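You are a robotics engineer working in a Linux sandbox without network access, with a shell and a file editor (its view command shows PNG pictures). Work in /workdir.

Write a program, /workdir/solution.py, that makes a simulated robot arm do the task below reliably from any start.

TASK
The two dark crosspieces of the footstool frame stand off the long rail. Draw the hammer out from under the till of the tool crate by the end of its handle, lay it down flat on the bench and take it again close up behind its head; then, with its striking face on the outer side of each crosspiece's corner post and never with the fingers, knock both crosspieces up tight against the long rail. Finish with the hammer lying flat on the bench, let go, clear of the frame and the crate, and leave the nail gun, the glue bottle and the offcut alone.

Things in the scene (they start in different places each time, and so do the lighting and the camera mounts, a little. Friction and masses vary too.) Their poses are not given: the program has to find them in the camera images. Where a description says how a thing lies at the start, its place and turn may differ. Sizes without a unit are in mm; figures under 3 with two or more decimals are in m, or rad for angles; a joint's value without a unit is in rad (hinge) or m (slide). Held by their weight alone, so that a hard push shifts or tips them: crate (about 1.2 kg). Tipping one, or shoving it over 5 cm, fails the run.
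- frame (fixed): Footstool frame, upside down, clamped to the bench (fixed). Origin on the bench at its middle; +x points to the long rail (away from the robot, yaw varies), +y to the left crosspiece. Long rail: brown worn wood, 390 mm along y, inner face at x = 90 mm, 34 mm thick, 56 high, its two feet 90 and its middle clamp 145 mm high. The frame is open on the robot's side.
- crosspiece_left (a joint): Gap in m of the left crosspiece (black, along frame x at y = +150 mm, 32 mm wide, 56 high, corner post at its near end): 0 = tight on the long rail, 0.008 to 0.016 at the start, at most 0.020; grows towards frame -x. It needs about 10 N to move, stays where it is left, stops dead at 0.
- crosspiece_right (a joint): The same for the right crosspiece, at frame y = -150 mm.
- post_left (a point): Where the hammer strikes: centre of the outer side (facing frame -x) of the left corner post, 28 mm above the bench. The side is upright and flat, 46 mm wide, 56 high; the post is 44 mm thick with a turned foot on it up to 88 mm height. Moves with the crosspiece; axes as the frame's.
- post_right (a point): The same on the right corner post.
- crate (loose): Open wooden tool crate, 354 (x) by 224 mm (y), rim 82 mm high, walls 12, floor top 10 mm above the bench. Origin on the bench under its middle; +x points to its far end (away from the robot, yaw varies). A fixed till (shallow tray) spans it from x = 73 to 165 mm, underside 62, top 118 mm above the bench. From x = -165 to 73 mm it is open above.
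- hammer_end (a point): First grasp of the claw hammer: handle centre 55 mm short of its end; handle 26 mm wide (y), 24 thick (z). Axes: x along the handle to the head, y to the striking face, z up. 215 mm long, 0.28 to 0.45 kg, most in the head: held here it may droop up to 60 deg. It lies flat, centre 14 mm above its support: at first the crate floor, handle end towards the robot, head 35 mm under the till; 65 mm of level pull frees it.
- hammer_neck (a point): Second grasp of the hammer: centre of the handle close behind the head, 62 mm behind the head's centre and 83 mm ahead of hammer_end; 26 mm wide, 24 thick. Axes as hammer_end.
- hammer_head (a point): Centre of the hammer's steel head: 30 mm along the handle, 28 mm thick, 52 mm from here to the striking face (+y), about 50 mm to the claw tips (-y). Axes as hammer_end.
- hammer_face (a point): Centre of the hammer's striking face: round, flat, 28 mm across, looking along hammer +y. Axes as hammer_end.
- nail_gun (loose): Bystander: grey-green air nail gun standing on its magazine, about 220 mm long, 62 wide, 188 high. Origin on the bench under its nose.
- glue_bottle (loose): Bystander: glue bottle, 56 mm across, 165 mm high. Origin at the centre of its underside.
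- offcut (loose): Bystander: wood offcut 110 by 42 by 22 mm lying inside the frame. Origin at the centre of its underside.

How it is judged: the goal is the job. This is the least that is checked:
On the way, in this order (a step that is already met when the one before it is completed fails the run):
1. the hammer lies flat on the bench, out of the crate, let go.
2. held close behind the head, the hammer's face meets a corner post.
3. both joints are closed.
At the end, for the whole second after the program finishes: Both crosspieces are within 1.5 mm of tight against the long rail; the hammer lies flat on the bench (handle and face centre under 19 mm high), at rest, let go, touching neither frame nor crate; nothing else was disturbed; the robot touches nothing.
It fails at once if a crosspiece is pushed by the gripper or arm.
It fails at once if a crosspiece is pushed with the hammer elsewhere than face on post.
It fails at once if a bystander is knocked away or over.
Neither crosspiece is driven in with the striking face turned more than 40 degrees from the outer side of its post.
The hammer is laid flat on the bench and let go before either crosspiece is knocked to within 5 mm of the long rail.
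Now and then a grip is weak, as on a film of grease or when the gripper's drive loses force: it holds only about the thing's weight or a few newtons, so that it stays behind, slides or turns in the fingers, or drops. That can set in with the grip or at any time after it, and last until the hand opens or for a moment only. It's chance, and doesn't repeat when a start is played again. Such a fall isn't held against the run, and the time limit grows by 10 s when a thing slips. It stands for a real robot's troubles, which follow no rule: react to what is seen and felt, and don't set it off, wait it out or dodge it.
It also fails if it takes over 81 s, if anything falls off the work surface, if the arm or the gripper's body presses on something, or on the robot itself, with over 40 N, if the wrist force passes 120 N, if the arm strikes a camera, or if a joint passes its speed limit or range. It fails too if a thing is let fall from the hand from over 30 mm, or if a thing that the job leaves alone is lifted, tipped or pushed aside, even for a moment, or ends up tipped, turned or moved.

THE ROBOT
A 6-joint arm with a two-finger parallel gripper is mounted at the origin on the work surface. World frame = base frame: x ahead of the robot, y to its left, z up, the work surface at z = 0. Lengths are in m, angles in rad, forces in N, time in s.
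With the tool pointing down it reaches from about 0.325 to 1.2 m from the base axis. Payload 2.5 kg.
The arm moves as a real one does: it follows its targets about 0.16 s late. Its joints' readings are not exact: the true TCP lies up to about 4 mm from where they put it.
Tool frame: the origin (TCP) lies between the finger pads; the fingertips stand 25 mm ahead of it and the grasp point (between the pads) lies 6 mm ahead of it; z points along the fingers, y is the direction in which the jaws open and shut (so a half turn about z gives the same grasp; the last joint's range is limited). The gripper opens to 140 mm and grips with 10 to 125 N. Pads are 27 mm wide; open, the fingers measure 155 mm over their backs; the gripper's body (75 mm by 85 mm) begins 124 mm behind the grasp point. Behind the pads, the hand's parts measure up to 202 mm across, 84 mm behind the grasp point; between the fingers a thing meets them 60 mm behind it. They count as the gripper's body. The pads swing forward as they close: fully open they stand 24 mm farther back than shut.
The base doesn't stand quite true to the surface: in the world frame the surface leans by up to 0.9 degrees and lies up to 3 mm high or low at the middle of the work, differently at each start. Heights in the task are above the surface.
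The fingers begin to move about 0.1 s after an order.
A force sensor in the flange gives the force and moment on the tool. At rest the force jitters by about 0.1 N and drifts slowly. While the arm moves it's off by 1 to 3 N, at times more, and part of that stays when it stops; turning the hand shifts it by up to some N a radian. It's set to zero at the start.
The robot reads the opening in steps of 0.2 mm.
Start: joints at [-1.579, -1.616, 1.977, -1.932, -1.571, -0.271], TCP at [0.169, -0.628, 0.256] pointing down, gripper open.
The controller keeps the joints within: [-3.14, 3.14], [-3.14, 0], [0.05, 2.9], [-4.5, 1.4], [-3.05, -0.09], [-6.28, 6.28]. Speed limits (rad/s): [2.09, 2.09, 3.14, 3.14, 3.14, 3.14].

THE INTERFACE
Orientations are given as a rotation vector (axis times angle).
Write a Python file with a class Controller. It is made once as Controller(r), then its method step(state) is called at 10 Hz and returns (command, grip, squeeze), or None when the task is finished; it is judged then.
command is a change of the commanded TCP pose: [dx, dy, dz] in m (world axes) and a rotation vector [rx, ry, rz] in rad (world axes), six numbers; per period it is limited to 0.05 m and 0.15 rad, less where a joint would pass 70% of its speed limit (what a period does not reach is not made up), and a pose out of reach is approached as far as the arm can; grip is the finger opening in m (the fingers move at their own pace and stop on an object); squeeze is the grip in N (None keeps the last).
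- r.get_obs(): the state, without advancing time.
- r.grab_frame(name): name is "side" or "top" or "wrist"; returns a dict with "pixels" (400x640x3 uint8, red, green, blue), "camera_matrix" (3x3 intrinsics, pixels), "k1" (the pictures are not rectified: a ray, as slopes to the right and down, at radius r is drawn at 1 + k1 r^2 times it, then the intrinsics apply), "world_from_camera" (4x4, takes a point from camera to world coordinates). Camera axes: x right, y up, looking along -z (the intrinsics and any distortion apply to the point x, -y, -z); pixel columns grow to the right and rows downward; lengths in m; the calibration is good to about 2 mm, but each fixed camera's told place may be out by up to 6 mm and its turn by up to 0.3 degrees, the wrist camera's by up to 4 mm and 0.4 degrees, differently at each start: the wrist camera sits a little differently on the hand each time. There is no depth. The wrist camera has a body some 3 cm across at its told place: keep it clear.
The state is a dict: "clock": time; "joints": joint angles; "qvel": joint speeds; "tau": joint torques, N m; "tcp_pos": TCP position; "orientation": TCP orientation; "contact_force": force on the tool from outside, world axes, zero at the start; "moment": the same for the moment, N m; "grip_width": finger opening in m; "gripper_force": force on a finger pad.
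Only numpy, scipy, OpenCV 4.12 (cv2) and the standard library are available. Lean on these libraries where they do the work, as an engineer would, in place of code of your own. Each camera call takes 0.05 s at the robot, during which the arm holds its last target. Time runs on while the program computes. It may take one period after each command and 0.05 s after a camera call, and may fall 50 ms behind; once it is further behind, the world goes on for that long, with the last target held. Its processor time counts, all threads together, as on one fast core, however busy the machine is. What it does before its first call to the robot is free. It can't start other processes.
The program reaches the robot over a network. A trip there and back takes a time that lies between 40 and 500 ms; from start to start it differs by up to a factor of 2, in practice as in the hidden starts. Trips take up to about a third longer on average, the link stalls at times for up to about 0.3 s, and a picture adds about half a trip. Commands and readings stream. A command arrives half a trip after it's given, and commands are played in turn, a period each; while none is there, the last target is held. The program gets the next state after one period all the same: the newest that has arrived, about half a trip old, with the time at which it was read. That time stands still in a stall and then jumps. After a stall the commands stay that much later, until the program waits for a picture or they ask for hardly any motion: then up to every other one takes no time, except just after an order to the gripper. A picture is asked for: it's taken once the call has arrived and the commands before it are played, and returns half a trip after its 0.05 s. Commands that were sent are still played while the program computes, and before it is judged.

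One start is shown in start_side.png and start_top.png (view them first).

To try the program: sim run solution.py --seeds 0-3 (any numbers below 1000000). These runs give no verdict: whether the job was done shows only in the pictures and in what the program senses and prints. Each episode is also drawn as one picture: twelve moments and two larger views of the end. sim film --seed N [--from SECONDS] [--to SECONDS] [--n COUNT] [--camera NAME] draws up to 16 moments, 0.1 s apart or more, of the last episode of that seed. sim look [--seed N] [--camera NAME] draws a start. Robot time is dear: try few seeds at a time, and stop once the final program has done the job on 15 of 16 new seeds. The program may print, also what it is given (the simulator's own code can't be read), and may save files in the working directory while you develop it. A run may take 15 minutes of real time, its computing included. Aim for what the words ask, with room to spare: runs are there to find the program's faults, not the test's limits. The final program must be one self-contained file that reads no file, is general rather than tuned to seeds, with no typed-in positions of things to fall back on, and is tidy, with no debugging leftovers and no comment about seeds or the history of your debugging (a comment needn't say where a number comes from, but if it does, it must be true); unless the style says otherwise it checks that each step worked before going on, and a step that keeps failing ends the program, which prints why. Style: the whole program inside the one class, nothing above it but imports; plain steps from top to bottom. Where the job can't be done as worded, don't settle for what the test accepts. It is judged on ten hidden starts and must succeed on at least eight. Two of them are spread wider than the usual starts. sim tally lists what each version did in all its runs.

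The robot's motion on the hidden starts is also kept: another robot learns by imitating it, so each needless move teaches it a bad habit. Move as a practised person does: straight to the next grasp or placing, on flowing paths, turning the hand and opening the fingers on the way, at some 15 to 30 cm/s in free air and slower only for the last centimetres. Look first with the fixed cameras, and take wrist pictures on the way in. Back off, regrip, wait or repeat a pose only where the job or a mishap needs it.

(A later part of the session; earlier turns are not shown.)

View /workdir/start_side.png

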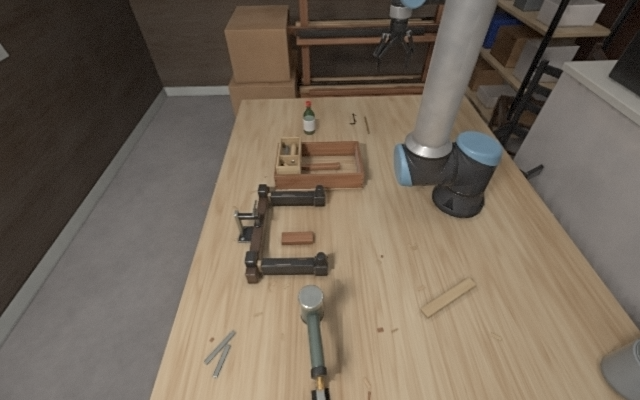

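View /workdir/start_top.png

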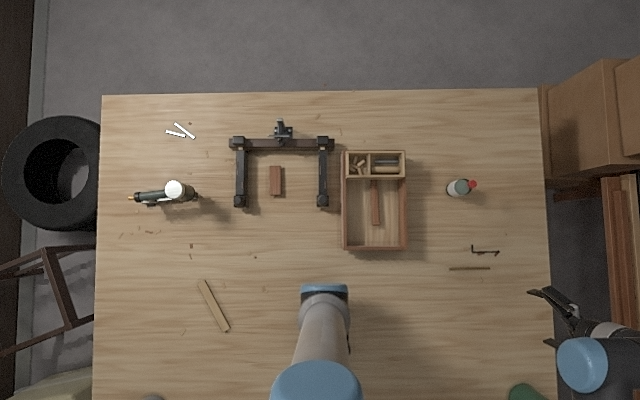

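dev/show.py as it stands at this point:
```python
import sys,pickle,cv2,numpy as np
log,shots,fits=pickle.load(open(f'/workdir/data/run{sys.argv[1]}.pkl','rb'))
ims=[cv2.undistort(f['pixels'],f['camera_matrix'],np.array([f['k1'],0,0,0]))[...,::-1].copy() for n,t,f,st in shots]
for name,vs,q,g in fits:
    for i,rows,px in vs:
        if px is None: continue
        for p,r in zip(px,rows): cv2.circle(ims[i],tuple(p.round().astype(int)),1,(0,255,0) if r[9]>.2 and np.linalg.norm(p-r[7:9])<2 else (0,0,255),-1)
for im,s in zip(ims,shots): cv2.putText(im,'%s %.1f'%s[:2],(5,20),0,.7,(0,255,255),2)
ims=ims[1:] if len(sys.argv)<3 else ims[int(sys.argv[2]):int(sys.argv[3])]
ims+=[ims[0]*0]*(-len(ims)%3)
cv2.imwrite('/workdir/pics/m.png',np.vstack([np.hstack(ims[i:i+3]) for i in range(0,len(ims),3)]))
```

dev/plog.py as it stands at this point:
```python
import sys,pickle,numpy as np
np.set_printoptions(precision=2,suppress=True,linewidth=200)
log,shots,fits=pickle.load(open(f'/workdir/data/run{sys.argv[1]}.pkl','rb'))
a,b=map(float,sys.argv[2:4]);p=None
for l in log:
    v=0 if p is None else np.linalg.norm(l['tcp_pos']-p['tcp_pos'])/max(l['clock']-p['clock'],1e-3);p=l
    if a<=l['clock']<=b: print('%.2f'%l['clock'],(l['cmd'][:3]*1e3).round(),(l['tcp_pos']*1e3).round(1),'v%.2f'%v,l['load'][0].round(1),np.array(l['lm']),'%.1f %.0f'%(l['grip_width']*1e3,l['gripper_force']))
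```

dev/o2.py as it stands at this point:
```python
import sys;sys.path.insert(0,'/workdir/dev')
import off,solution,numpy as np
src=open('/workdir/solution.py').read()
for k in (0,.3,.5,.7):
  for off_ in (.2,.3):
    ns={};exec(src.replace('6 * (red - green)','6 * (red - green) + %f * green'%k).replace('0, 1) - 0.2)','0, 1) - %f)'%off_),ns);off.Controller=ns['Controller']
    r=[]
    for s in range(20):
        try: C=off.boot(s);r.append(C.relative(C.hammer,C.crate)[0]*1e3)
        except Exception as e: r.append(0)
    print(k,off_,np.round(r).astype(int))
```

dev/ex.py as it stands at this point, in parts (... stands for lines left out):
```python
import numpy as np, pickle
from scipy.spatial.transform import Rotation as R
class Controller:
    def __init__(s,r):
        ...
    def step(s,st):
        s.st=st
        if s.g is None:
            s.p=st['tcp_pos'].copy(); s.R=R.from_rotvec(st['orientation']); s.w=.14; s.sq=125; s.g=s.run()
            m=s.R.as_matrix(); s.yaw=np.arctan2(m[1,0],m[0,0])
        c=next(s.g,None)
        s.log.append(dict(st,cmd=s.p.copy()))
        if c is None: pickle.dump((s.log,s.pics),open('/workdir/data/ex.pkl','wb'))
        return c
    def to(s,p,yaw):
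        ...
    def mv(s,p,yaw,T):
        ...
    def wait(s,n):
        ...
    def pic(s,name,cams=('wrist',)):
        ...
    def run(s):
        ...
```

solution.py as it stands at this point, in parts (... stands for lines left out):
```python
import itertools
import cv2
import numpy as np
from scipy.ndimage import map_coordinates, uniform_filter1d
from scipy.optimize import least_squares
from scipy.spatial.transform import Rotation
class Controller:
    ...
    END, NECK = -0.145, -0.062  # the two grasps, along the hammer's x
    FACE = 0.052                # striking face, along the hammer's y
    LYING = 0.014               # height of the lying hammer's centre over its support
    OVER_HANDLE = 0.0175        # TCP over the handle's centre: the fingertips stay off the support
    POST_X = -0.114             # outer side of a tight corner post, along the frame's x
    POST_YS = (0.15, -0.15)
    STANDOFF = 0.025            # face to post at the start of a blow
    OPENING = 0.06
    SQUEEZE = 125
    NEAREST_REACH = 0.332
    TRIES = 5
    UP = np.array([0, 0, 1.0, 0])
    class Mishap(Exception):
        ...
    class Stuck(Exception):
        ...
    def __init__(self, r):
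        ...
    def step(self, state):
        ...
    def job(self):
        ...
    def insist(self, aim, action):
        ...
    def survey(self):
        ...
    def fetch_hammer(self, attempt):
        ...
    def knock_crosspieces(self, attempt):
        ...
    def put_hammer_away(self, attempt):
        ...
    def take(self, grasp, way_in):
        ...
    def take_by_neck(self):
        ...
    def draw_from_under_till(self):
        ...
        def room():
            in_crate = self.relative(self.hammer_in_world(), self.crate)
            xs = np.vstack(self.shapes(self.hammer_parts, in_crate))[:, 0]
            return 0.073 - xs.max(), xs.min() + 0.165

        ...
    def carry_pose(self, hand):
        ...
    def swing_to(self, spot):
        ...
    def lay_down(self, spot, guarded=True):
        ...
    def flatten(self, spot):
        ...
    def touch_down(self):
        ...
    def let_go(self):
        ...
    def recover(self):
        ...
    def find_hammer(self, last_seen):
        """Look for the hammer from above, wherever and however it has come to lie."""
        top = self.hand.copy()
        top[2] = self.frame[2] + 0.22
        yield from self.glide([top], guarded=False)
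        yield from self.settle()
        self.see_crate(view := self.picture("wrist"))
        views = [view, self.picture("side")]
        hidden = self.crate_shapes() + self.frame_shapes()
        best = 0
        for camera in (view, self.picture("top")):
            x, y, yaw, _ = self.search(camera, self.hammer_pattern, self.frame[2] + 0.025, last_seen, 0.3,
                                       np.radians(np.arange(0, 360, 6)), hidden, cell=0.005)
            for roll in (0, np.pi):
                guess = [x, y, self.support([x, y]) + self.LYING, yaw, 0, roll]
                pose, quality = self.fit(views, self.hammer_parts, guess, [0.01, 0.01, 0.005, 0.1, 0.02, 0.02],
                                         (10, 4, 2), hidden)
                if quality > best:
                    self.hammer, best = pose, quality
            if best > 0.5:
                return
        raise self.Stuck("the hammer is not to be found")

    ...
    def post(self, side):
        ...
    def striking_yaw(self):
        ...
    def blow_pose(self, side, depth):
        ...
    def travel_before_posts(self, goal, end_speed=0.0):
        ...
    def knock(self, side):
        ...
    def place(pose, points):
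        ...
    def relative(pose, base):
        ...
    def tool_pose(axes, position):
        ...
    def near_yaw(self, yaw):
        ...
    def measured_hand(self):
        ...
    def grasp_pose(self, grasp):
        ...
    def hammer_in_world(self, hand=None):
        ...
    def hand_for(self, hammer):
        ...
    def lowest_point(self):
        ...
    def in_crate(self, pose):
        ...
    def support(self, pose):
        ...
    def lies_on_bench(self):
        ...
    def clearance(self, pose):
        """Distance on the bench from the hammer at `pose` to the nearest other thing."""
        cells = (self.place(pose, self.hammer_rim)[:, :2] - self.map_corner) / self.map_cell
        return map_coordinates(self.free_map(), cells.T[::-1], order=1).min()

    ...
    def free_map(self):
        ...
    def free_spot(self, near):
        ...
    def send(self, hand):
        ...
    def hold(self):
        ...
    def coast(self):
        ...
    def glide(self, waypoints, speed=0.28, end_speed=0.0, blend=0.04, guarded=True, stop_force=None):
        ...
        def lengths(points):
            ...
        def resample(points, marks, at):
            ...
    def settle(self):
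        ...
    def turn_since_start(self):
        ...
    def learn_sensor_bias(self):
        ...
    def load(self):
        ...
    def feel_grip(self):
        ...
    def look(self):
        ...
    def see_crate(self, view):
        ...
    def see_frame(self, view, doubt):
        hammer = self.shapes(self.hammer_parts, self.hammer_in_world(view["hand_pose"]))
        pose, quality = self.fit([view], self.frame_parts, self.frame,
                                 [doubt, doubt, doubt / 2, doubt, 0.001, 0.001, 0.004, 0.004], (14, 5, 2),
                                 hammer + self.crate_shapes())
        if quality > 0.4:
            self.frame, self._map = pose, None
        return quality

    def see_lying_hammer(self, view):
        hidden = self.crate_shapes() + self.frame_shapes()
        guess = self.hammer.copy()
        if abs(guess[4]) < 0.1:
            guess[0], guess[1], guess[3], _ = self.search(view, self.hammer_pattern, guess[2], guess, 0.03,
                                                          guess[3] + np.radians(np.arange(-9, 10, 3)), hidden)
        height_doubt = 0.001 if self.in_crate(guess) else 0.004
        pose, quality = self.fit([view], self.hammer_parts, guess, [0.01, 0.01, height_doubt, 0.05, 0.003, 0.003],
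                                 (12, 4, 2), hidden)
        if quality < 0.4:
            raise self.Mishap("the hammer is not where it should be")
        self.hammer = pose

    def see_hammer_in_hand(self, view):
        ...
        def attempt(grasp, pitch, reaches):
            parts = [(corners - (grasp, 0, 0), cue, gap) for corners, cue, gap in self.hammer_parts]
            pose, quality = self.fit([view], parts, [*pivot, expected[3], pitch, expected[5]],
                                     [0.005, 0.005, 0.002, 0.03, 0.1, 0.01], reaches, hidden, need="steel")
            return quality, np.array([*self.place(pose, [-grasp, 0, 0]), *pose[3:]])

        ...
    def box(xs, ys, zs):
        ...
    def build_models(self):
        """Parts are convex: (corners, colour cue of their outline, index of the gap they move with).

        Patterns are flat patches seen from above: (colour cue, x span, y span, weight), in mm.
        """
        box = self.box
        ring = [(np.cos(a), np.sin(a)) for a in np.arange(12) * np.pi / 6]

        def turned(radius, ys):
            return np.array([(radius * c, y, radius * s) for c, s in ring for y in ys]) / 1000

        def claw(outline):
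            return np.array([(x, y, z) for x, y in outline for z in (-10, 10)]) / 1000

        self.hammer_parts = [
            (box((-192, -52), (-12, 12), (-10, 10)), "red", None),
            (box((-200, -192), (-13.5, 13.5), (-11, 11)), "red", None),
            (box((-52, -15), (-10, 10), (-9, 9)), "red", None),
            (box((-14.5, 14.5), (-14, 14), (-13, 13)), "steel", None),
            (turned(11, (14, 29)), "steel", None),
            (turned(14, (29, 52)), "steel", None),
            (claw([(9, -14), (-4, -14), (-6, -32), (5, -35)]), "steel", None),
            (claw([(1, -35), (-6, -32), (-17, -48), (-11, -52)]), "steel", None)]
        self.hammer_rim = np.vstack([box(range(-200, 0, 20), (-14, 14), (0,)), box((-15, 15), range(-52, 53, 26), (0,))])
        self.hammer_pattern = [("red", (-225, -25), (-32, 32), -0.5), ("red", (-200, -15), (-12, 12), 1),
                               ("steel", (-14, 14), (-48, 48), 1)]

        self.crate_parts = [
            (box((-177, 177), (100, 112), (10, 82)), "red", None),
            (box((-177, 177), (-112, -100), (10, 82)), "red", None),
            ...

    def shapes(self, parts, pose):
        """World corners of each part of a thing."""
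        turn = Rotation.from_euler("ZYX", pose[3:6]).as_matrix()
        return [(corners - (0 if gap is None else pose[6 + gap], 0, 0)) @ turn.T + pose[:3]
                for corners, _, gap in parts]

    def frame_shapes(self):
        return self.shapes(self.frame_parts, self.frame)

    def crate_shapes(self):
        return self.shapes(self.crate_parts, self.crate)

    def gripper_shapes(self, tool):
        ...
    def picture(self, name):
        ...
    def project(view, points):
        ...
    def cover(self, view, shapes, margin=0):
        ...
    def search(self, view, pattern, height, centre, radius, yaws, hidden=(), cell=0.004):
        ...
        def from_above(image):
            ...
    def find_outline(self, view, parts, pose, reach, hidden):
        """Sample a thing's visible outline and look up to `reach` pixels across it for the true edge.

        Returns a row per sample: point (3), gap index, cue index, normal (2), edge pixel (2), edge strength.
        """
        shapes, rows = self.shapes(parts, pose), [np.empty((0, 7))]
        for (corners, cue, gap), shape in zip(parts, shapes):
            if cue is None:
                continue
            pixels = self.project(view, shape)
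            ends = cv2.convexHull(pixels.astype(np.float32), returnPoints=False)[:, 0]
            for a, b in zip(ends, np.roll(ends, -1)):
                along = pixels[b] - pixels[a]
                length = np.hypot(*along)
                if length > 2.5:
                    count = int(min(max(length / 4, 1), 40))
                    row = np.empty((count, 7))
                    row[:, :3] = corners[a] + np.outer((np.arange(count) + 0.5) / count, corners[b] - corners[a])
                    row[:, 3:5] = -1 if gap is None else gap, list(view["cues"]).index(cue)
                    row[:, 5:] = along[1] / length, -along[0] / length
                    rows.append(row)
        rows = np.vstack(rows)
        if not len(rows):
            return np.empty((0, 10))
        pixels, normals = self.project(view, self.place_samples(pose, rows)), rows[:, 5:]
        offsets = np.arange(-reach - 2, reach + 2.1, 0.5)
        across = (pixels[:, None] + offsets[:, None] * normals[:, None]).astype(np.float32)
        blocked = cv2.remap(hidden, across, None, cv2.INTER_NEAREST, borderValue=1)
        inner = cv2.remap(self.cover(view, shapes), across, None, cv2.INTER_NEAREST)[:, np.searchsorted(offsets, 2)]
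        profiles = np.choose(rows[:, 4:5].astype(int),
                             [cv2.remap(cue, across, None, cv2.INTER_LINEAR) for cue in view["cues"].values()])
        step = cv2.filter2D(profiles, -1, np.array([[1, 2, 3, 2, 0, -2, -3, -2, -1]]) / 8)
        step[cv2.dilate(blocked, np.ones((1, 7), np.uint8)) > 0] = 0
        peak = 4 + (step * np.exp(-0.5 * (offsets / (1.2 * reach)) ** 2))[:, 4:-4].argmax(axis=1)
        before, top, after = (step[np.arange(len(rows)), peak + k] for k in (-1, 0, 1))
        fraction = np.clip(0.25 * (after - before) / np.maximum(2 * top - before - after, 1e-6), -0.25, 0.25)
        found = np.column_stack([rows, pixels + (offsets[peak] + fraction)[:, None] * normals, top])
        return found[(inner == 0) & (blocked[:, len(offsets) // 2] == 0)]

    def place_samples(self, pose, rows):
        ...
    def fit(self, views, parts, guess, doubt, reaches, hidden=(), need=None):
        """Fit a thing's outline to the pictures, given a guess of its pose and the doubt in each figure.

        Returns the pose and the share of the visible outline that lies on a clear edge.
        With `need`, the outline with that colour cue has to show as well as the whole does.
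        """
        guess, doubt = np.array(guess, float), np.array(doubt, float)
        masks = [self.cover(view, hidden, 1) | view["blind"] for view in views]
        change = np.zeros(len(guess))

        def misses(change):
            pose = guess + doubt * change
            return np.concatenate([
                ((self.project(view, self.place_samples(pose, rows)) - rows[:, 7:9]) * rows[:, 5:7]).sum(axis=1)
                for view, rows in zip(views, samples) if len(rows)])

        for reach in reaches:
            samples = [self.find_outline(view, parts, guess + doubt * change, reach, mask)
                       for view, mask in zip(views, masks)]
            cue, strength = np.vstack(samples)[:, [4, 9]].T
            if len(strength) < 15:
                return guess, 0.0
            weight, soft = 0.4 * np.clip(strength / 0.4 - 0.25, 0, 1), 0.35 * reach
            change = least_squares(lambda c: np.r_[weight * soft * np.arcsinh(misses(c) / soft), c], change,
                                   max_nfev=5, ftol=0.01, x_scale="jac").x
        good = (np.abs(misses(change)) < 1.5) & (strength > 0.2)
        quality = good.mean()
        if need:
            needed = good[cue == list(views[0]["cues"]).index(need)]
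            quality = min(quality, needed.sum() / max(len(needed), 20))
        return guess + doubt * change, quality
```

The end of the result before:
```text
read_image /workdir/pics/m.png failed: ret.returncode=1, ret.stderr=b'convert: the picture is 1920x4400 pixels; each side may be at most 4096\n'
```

```bash
cd /workdir; python3 dev/show.py 1 3 15; python3 dev/plog.py 1 2.5 9; python3 dev/plog.py 1 26 28
```

View /workdir/pics/m.png

```text
2.56 [ 407. -286.  183.] [ 393.7 -305.5  229.7] v0.22 [2.8 7.9 0.7] [] 60.0 0
2.66 [ 407. -286.  174.] [ 401.9 -293.6  216.9] v0.19 [3.  7.6 1.7] [] 60.0 0
2.92 [ 407. -286.  167.] [ 406.3 -285.7  185.6] v0.12 [ 1.8  7.  -0.3] [] 60.0 0
3.02 [ 407. -286.  159.] [ 406.6 -285.8  181.9] v0.04 [2.8 6.7 1.8] [] 60.0 0
3.12 [ 409. -288.  145.] [ 406.6 -285.7  175.7] v0.06 [2.5 7.  0.7] [] 60.0 0
3.22 [ 411. -289.  126.] [ 406.8 -285.8  169.4] v0.07 [2.7 7.5 0.6] [] 60.0 0
3.33 [ 413. -291.  108.] [ 407.6 -286.6  159.9] v0.09 [1.9 7.6 0.9] [] 60.0 0
3.42 [ 414. -292.   89.] [ 409.  -287.8  147. ] v0.13 [3.  7.8 1.1] [] 60.0 0
3.52 [ 414. -292.   70.] [ 410.7 -289.3  130.7] v0.17 [1.5 7.2 0.4] [] 60.0 0
3.62 [ 414. -292.   55.] [ 412.5 -290.8  112.6] v0.18 [ 2.7  6.5 -0.7] [] 60.0 0
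3.73 [ 414. -292.   46.] [ 413.7 -291.9   93.9] v0.19 [ 3.3  7.5 -0.4] [] 60.0 0
3.83 [ 414. -292.   42.] [ 414.3 -292.4   75.9] v0.18 [ 2.8  6.5 -0.7] [] 60.0 0
3.92 [ 414. -292.   42.] [ 414.4 -292.3   60.9] v0.15 [ 2.2  6.8 -0.7] [] 60.0 0
4.03 [ 414. -292.   42.] [ 414.4 -292.3   50.6] v0.10 [ 1.   6.8 -0.7] [] 60.0 0
4.12 [ 414. -292.   42.] [ 414.3 -292.2   45.2] v0.05 [ 2.4  6.3 -0.3] [] 60.0 0
4.22 [ 414. -292.   42.] [ 414.3 -292.2   43.2] v0.02 [ 0.  -0.  -0.2] [] 60.0 0
4.33 [ 414. -292.   42.] [ 414.4 -292.3   42.6] v0.01 [-0.4  0.3  0.3] [] 60.0 0
4.42 [ 414. -292.   42.] [ 414.4 -292.3   42.4] v0.00 [-0.5  0.1  0.2] [] 55.9 0
4.53 [ 414. -292.   42.] [ 414.4 -292.3   42.4] v0.00 [0.  0.7 0.4] [] 31.5 1
4.62 [ 411. -292.   44.] [ 414.9 -293.1   43.1] v0.01 [-2.1 -0.4 11. ] [] 20.3 123
4.72 [ 402. -291.   46.] [ 414.8 -293.1   43.1] v0.00 [-2.2  0.  11.9] [] 20.3 123
4.83 [ 389. -289.   46.] [ 414.1 -292.8   43.2] v0.01 [ 1.7 -0.1  2. ] [] 20.3 122
4.92 [ 375. -287.   46.] [ 410.4 -291.8   43.8] v0.04 [ 0.9 -0.1 -3. ] [] 20.2 122
5.02 [ 362. -285.   46.] [ 403.5 -290.8   45. ] v0.08 [ 1.3  0.  -2.7] [] 20.2 122
5.12 [ 353. -284.   46.] [ 391.3 -289.3   45.9] v0.11 [ 1.3 -0.1 -3. ] [] 20.2 122
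5.22 [ 349. -284.   46.] [ 378.3 -287.6   46.1] v0.13 [ 0.6  1.  -3.6] [] 20.2 122
5.33 [ 349. -284.   46.] [ 365.8 -285.9   46.2] v0.13 [-0.8  0.2 -3.3] [] 20.2 122
5.42 [ 349. -284.   46.] [ 356.6 -284.6   46.1] v0.09 [-0.6 -0.1 -4.2] [] 20.2 122
5.70 [ 349. -284.   46.] [ 349.  -283.6   46.1] v0.03 [-0.2  0.1 -3.7] [] 20.2 122
5.80 [ 349. -284.   46.] [ 348.8 -283.5   46.1] v0.00 [ 0.1 -0.  -3.4] [] 20.2 122
5.90 [ 349. -283.   46.] [ 348.7 -283.5   46.1] v0.00 [-0.   0.  -3.4] [] 20.2 122
5.99 [ 349. -283.   46.] [ 348.7 -283.5   46.1] v0.00 [-0.5  0.1 -3.5] [] 20.2 122
6.27 [ 349. -283.   47.] [ 348.5 -283.2   45.9] v0.00 [-0.6  0.2 -3.6] [] 20.2 122
6.37 [ 349. -283.   46.] [ 348.5 -283.2   45.8] v0.00 [-0.7 -0.1 -3.8] [] 20.2 122
6.47 [ 349. -283.   45.] [ 348.3 -283.    45.9] v0.00 [-0.3  0.3 -4. ] [] 20.2 122
6.57 [ 349. -283.   44.] [ 348.4 -283.    46.4] v0.00 [ 0.4  0.4 -3.6] [] 20.2 122
6.66 [ 349. -283.   43.] [ 348.4 -283.    46.1] v0.00 [ 0.2  0.3 -3.5] [] 20.2 122
6.77 [ 349. -283.   42.] [ 348.3 -283.    45.3] v0.01 [ 0.1 -0.1 -3.1] [] 20.2 122
6.87 [ 349. -283.   41.] [ 348.4 -283.    44.3] v0.01 [ 0.2  0.9 -2.1] [] 20.2 122
6.97 [ 349. -283.   44.] [ 348.5 -283.2   43.5] v0.01 [-2.1  3.1 12.5] [] 20.2 124
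7.07 [ 349. -283.   44.] [ 348.9 -284.1   43.4] v0.01 [-5.9  5.9 30.7] [] 20.2 126
7.17 [ 349. -283.   44.] [ 349.1 -284.4   43.4] v0.00 [ 0.3  0.3 -1.7] [] 23.0 68
7.27 [ 349. -283.   48.] [ 348.6 -283.3   43.5] v0.01 [-0.2 -0.2  0.3] [] 46.7 0
7.37 [ 349. -283.   58.] [ 348.6 -283.3   44.1] v0.01 [-0.4 -0.2  0.6] [] 60.0 0
7.47 [ 349. -283.   72.] [ 348.5 -283.2   44.8] v0.01 [-0.4 -0.2 -0.1] [] 60.0 0
7.57 [ 349. -283.   93.] [ 348.5 -283.1   48.1] v0.03 [-0.5  0.2 -1. ] [] 60.0 0
7.67 [ 349. -283.  119.] [ 348.5 -283.1   55.9] v0.08 [-0.  -0.7 -1.2] [] 60.0 0
7.76 [ 349. -283.  146.] [ 348.5 -283.3   67.6] v0.13 [ 0.1 -0.7  0.2] [] 60.0 0
7.87 [ 349. -283.  171.] [ 348.7 -283.5   87.2] v0.18 [-0.3  0.4 -1.8] [] 60.0 0
7.96 [ 349. -283.  192.] [ 348.8 -283.8  108.2] v0.23 [ 0.8  0.9 -0.5] [] 60.0 0
8.07 [ 349. -283.  207.] [ 349.  -284.1  135.7] v0.25 [-1.3  1.7 -0.3] [] 60.0 0
8.17 [ 349. -283.  216.] [ 349.  -284.2  160.8] v0.25 [ 0.4 -0.5 -0. ] [] 60.0 0
8.26 [ 349. -283.  220.] [ 349.  -284.1  180.8] v0.22 [-0.5 -0.7  0.2] [] 60.0 0
8.36 [ 349. -283.  220.] [ 348.9 -283.9  198. ] v0.17 [-0.7 -0.2  0.4] [] 60.0 0
8.47 [ 349. -283.  220.] [ 348.8 -283.7  210.5] v0.12 [-0.2  0.2  0.6] [] 60.0 0
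8.57 [ 349. -283.  220.] [ 348.7 -283.6  216.7] v0.06 [-0.2  0.1  0.1] [] 60.0 0
8.67 [ 349. -282.  218.] [ 348.6 -283.4  218.9] v0.02 [-0.5  0.3 -0.1] [] 60.0 0
26.10 [ 350. -275.   56.] [ 350.7 -275.7  113.9] v0.18 [1.2 0.7 0.3] [0.48] 60.0 0
26.19 [ 350. -275.   47.] [ 350.7 -275.6   96.6] v0.19 [0.2 0.1 0.4] [0.48] 60.0 0
26.29 [ 350. -275.   43.] [ 350.6 -275.5   78.4] v0.18 [ 0.4  0.2 -0.3] [0.48] 60.0 0
26.39 [ 350. -275.   43.] [ 350.5 -275.3   63.1] v0.15 [-0.6 -0.1 -0.8] [0.48] 60.0 0
26.50 [ 350. -275.   43.] [ 350.4 -275.1   51.8] v0.10 [ 0.2  0.4 -1.3] [0.48] 60.0 0
26.59 [ 350. -275.   43.] [ 350.3 -275.    46.5] v0.06 [-0.5  1.  -0.5] [0.48] 60.0 0
26.69 [ 350. -275.   43.] [ 350.4 -275.    44.4] v0.02 [-0.3  0.1  1. ] [0.48] 60.0 0
26.80 [ 350. -275.   43.] [ 350.4 -275.1   43.7] v0.01 [-0.2 -0.3  0.9] [0.48] 60.0 0
26.90 [ 350. -275.   43.] [ 350.4 -275.1   43.6] v0.00 [0.1 0.2 0.9] [0.48] 55.9 0
26.99 [ 350. -275.   43.] [ 350.4 -275.1   43.5] v0.00 [0.1 0.3 0.6] [0.48] 33.5 0
27.10 [ 350. -275.   47.] [ 350.8 -276.    44.2] v0.01 [-1.9 -0.5 12.5] [] 20.2 123
27.20 [ 350. -275.   56.] [ 350.8 -276.    44.2] v0.00 [-1.8 -0.2 12.8] [] 20.2 123
27.30 [ 350. -275.   71.] [ 350.6 -275.5   44.5] v0.01 [ 0.1 -0.4 -1.1] [] 20.2 123
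27.40 [ 350. -275.   91.] [ 350.4 -275.    47.7] v0.03 [ 0.3  0.  -1.2] [] 19.5 123
27.49 [ 350. -275.  114.] [ 350.4 -275.1   54.4] v0.07 [-0.   0.1 -0.4] [] 18.4 123
27.60 [ 350. -275.   91.] [ 350.5 -275.5   67.7] v0.12 [ 5.6  4.2 -0.6] [] 6.9 0
27.70 [ 350. -275.   91.] [ 350.5 -275.3   85. ] v0.17 [ 0.7  0.2 -0.9] [] 0.0 0
27.80 [ 350. -275.   91.] [ 351.1 -276.2   99.5] v0.15 [-0.2 -0.1  4. ] [] 0.0 0
27.89 [ 350. -275.   91.] [ 350.8 -275.8   96.2] v0.04 [ 0.2  0.7 -1. ] [] 0.0 0
28.00 [ 350. -275.   91.] [ 350.4 -275.1   92.3] v0.04 [ 0.2 -0.1  0.5] [] 0.0 0
```

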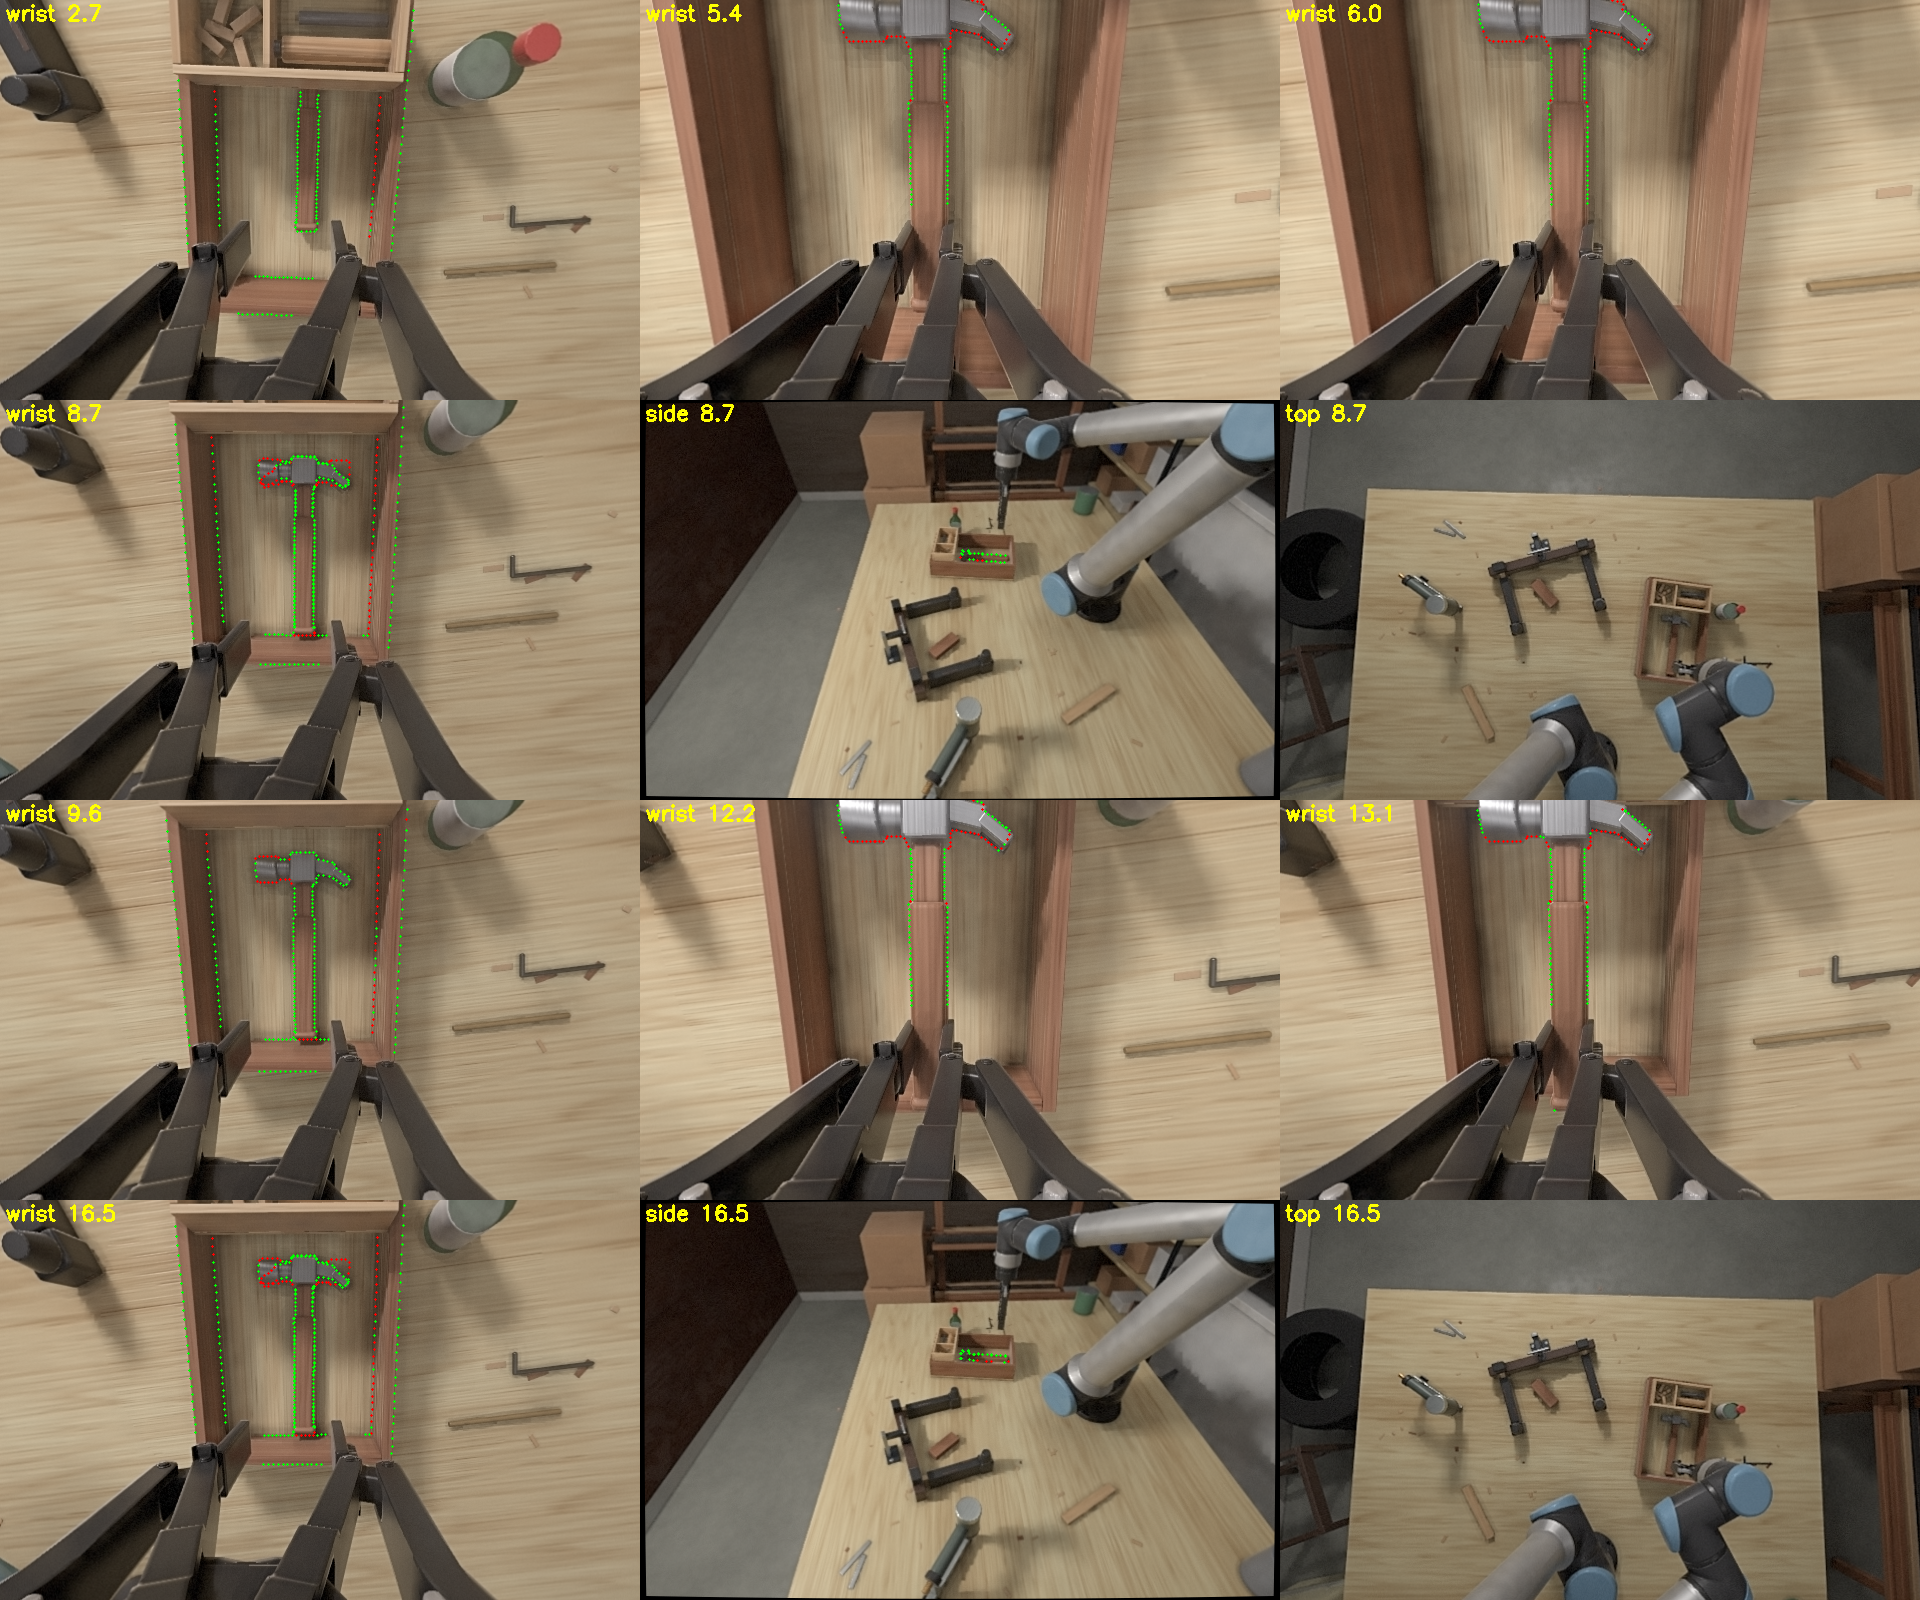

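```bash
cd /workdir; cat > dev/z.py <<'E'
import sys,pickle,cv2,numpy as np
log,shots,fits=pickle.load(open(f'/workdir/data/run{sys.argv[1]}.pkl','rb'))
i=int(sys.argv[2]);x0,x1,y0,y1=map(int,sys.argv[3:7]);S=int(1200/(x1-x0))
f=shots[i][2];im=cv2.undistort(f['pixels'],f['camera_matrix'],np.array([f['k1'],0,0,0]))
L=np.log(cv2.GaussianBlur(im.astype(np.float32),(0,0),.7)+10);r,g,b=cv2.split(L)
G=lambda x:np.repeat(np.clip(x,0,255)[...,None],3,2).astype(np.uint8)
ims=[im[...,::-1],G((3*(b-r)+1.5)*130),G((6*r-5.5*g-2.4)*110),G((2*b-2*r-g+6)*80)]
ims=[cv2.resize(a[y0:y1,x0:x1],None,fx=S,fy=S,interpolation=cv2.INTER_LINEAR) for a in ims]
for name,vs,q,g in fits:
    for j,rows,px in vs:
        if j==i and px is not None:
            for p,r in zip(px,rows):
                for a in ims:
                    cv2.circle(a,tuple(((p-(x0,y0)+.5)*S).astype(int)),2,(0,255,0),-1);cv2.circle(a,tuple(((r[7:9]-(x0,y0)+.5)*S).astype(int)),2,(0,0,255) if r[9]>.2 else (255,0,0),-1)
cv2.imwrite('/workdir/pics/m.png',np.vstack(ims))
E
python3 dev/z.py 1 4 180 390 0 75
```

View /workdir/pics/m.png

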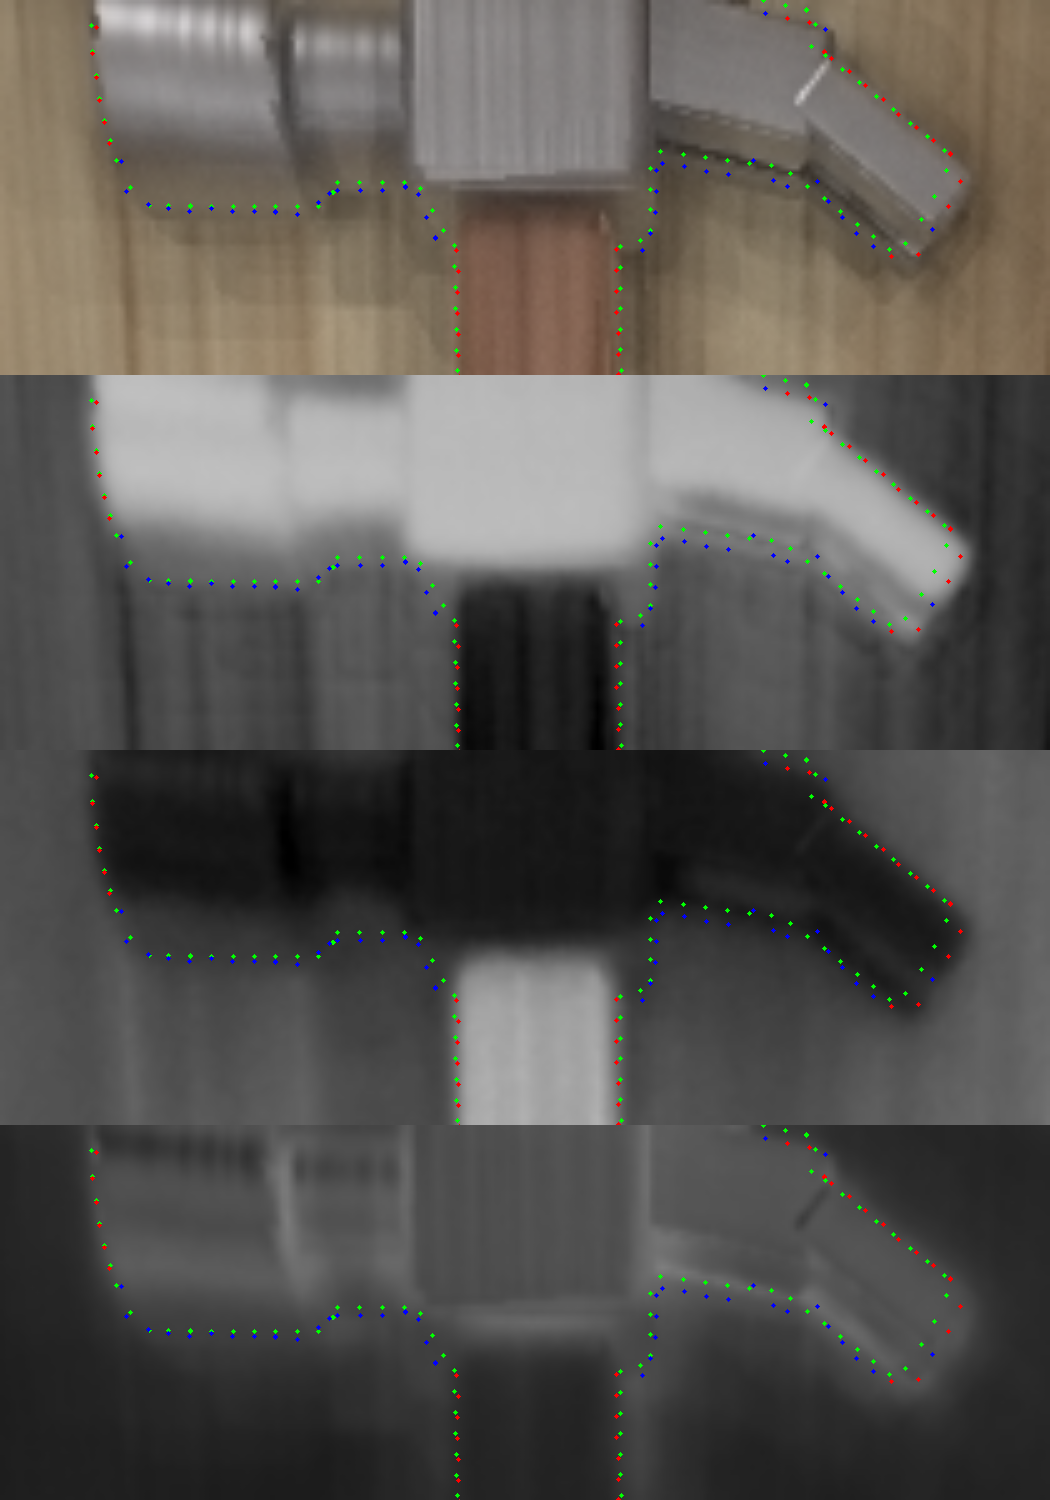

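```bash
cd /workdir; python3 - <<'E'
s=open('solution.py').read()
a=s.index('        def turned(radius, ys):');b=s.index('        self.hammer_rim')
s=s[:a]+'''        def claw(outline):
            return np.array([(x, y, 10) for x, y in outline]) / 1000

        # The sides of the steel head mirror the wood around it, so only its upper faces are modelled.
        self.hammer_model = [
            (box((-192, -52), (-12, 12), (-10, 10)), "red", None),
            (box((-200, -192), (-13.5, 13.5), (-11, 11)), "red", None),
            (box((-52, -15), (-10, 10), (-9, 9)), "red", None),
            (box((-14.5, 14.5), (-14, 14), (13,)), "steel", None),
            (box((-8.5, 8.5), (14, 29), (7,)), "steel", None),
            (box((-11, 11), (29, 51.5), (4, 9)), "steel", None),
            (claw([(9, -14), (-3, -14), (-6, -32), (5, -35)]), "steel", None),
            (claw([(1, -35), (-6, -32), (-17, -48), (-11, -53)]), "steel", None)]
'''+s[b:]
s=s.replace('''    def frame_shapes(self):''','''    def hammer_parts(self, roll, origin=0.0):
        """The hammer's parts for the side that is up, measured from a point along its handle."""
        return [((corners - (origin, 0, 0)) * (1, 1, np.sign(np.cos(roll))), cue, gap)
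                for corners, cue, gap in self.hammer_model]

    def frame_shapes(self):''')
s=s.replace("self.fit(views, self.hammer_parts, guess","self.fit(views, self.hammer_parts(roll), guess")
s=s.replace("self.shapes(self.hammer_parts, in_crate))[:, 0]","self.shapes(self.hammer_model, in_crate))[:, 0]")
s=s.replace("xs = np.vstack(self.shapes(self.hammer_model, in_crate))[:, 0]","xs = self.place(in_crate, self.hammer_rim)[:, 0]")
s=s.replace('''hammer = self.shapes(self.hammer_parts, self.hammer_in_world(view["hand_pose"]))''','''hammer = self.shapes(self.hammer_parts(self.held[5]), self.hammer_in_world(view["hand_pose"]))''')
s=s.replace("self.fit([view], self.hammer_parts, guess","self.fit([view], self.hammer_parts(guess[5]), guess")
s=s.replace('''            parts = [(corners - (grasp, 0, 0), cue, gap) for corners, cue, gap in self.hammer_parts]
''','''            parts = self.hammer_parts(expected[5], grasp)
''')
s=s.replace('''        inner = cv2.remap(self.cover(view, shapes), across, None, cv2.INTER_NEAREST)[:, np.searchsorted(offsets, 2)]
''','''        inner = np.zeros(len(rows), bool)
        for index, cue in enumerate(view["cues"]):
            if index in rows[:, 4]:
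                alike = self.cover(view, [shape for shape, part in zip(shapes, parts) if part[1] in (cue, None)])
                beyond = cv2.remap(alike, across, None, cv2.INTER_NEAREST)[:, np.searchsorted(offsets, 2)]
                inner |= (rows[:, 4] == index) & (beyond > 0)
''').replace("found[(inner == 0) & (blocked","found[~inner & (blocked").replace("np.abs(misses(change)) < 1.5","np.abs(misses(change)) < 2")
open('solution.py','w').write(s)
E
cat > dev/rp.py <<'E'
import sys,pickle;sys.path.insert(0,'/workdir/dev')
import numpy as np,cv2
ns={};exec(open('/workdir/solution.py').read()+open('/workdir/dev/tail.py').read(),ns)
np.set_printoptions(precision=1,suppress=True,linewidth=200)
def fmt(q): return np.r_[q[:3]*1e3,np.degrees(q[3:6]),q[6:]*1e3]
class Rb:
    def grab_frame(s,n): return s.d[n]
def boot(k):
    log,shots,fits=pickle.load(open(f'/workdir/data/run{k}.pkl','rb'))
    r=Rb();r.d={s[0]:s[2] for s in shots[:3]};C=ns['Controller'](r);C.state=shots[0][3];C.survey()
    def view(i):
        n,t,f,st=shots[i];r.d={n:f};C.state=st;return C.picture(n)
    return C,view,log,shots
def dump(C): pickle.dump(([],C.shots,C.fits),open('/workdir/data/runx.pkl','wb'))
E
cat > dev/r1.py <<'E'
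from rp import *
C,view,log,shots=boot(1)
C.see_crate(view(3))
for i in (4,10,11):
    C.held=np.array([.145,0,-.0175,0,0,0]);C.grasp=-.145
    v=view(i);C.see_hammer_in_hand(v);print(fmt(C.held),C.grasp)
C.hammer=np.array([.493,-.3,.025,-.13,0,0]);C.see_lying_hammer(view(9))
l,p=pickle.load(open('/workdir/data/ex.pkl','rb'))
C.crate[1]-=.3
for k,g in (('e',.145),('g',.145),('k',.062),('l',.062)):
    shots.append(('wrist',0,p[k+'_wrist'],p[k+'_wrist']['st']))
    C.held=np.array([g,0,-.0175,0,0,0]);C.grasp=-g
    C.see_hammer_in_hand(view(-1));print(fmt(C.held),C.grasp)
dump(C)
E
python3 dev/r1.py; python3 dev/z.py x 11 200 400 100 190
```

View /workdir/pics/m.png

```text
0.0 frame q=0.87 n=205 [599.9 157.4  -0.2  16.9  -0.    0.   11.9  11.4] d [ 3.9  1.4 -0.2  0.9 -0.   0.  -0.1 -0.6] 98ms
0.0 crate q=0.95 n=198 [ 452.1 -278.9    1.2   -7.6    0.     0. ] d [ 0.1 -2.9  1.2  0.4  0.   0. ] 52ms
2.7 crate q=0.82 n=117 [ 450.3 -281.6    0.8   -7.4    0.     0. ] d [-1.8 -2.7 -0.4  0.2  0.   0. ] 40ms
5.4 hammer* q=0.47 n=155 [ 351.1 -280.3   28.6   -7.5   -1.3    0.1] d [-1.   3.7  0.  -0.5 -1.3  0.1] 53ms
5.4 hammer* q=0.47 n=155 [ 351.1 -280.3   28.6   -7.5   -1.3    0.1] d [-1.   3.7  0.  -0.5 -1.3  0.1] 52ms
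[143.5   2.2 -14.3  -0.5  -1.3   0.1] -0.1435246432330693
12.2 hammer* q=0.58 n=153 [ 348.1 -277.7  104.7   -8.2   -1.5    0.1] d [-1.2  3.5 -0.  -0.4 -1.5  0.1] 52ms
[143.3   2.4 -13.8  -0.4  -1.5   0.1] -0.1433414441246443
13.1 hammer* q=0.56 n=145 [ 348.  -277.   130.1   -8.2   -1.3    0.1] d [-0.9  3.5 -0.3 -0.4 -1.3  0.1] 53ms
[143.6   2.5 -14.4  -0.4  -1.3   0.1] -0.14366502704105924
9.6 hammer q=0.93 n=139 [ 492.2 -300.    25.    -7.6    0.    -0. ] d [-0.8 -0.   0.  -0.2  0.  -0. ] 51ms
11.1 hammer* q=0.54 n=171 [ 478.1 -175.9   28.    11.8   -1.9   -0. ] d [-4.9 -1.8  0.1  0.3 -1.9 -0. ] 60ms
11.1 hammer* q=0.54 n=171 [ 478.1 -175.9   28.    11.8   -1.9   -0. ] d [-4.9 -1.8  0.1  0.3 -1.9 -0. ] 59ms
[139.7  -0.  -12.7   0.3  -1.9  -0. ] -0.13981245211246188
16.2 hammer* q=0.86 n=179 [400.3 255.4 183.6 -77.4  -0.5  -0.1] d [-1.6  5.4  0.4 -0.1 -0.5 -0.1] 62ms
[139.4  -0.5 -15.8  -0.1  -0.5  -0.1] -0.13942138873536858
26.2 hammer* q=0.79 n=119 [414.8 183.4  20.7 -79.2   1.1   0. ] d [-1.3  5.   0.5  0.3  1.1  0. ] 63ms
[ 56.9  -0.1 -18.1   0.3   1.1   0. ] -0.056860528357886686
28.7 hammer* q=0.78 n=120 [387.1 388.7  33.5 -79.3   2.3   0. ] d [-1.1  5.3  0.5  0.1  2.3  0. ] 61ms
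[ 56.5   0.  -19.5   0.1   2.3   0. ] -0.05653240315271727
```

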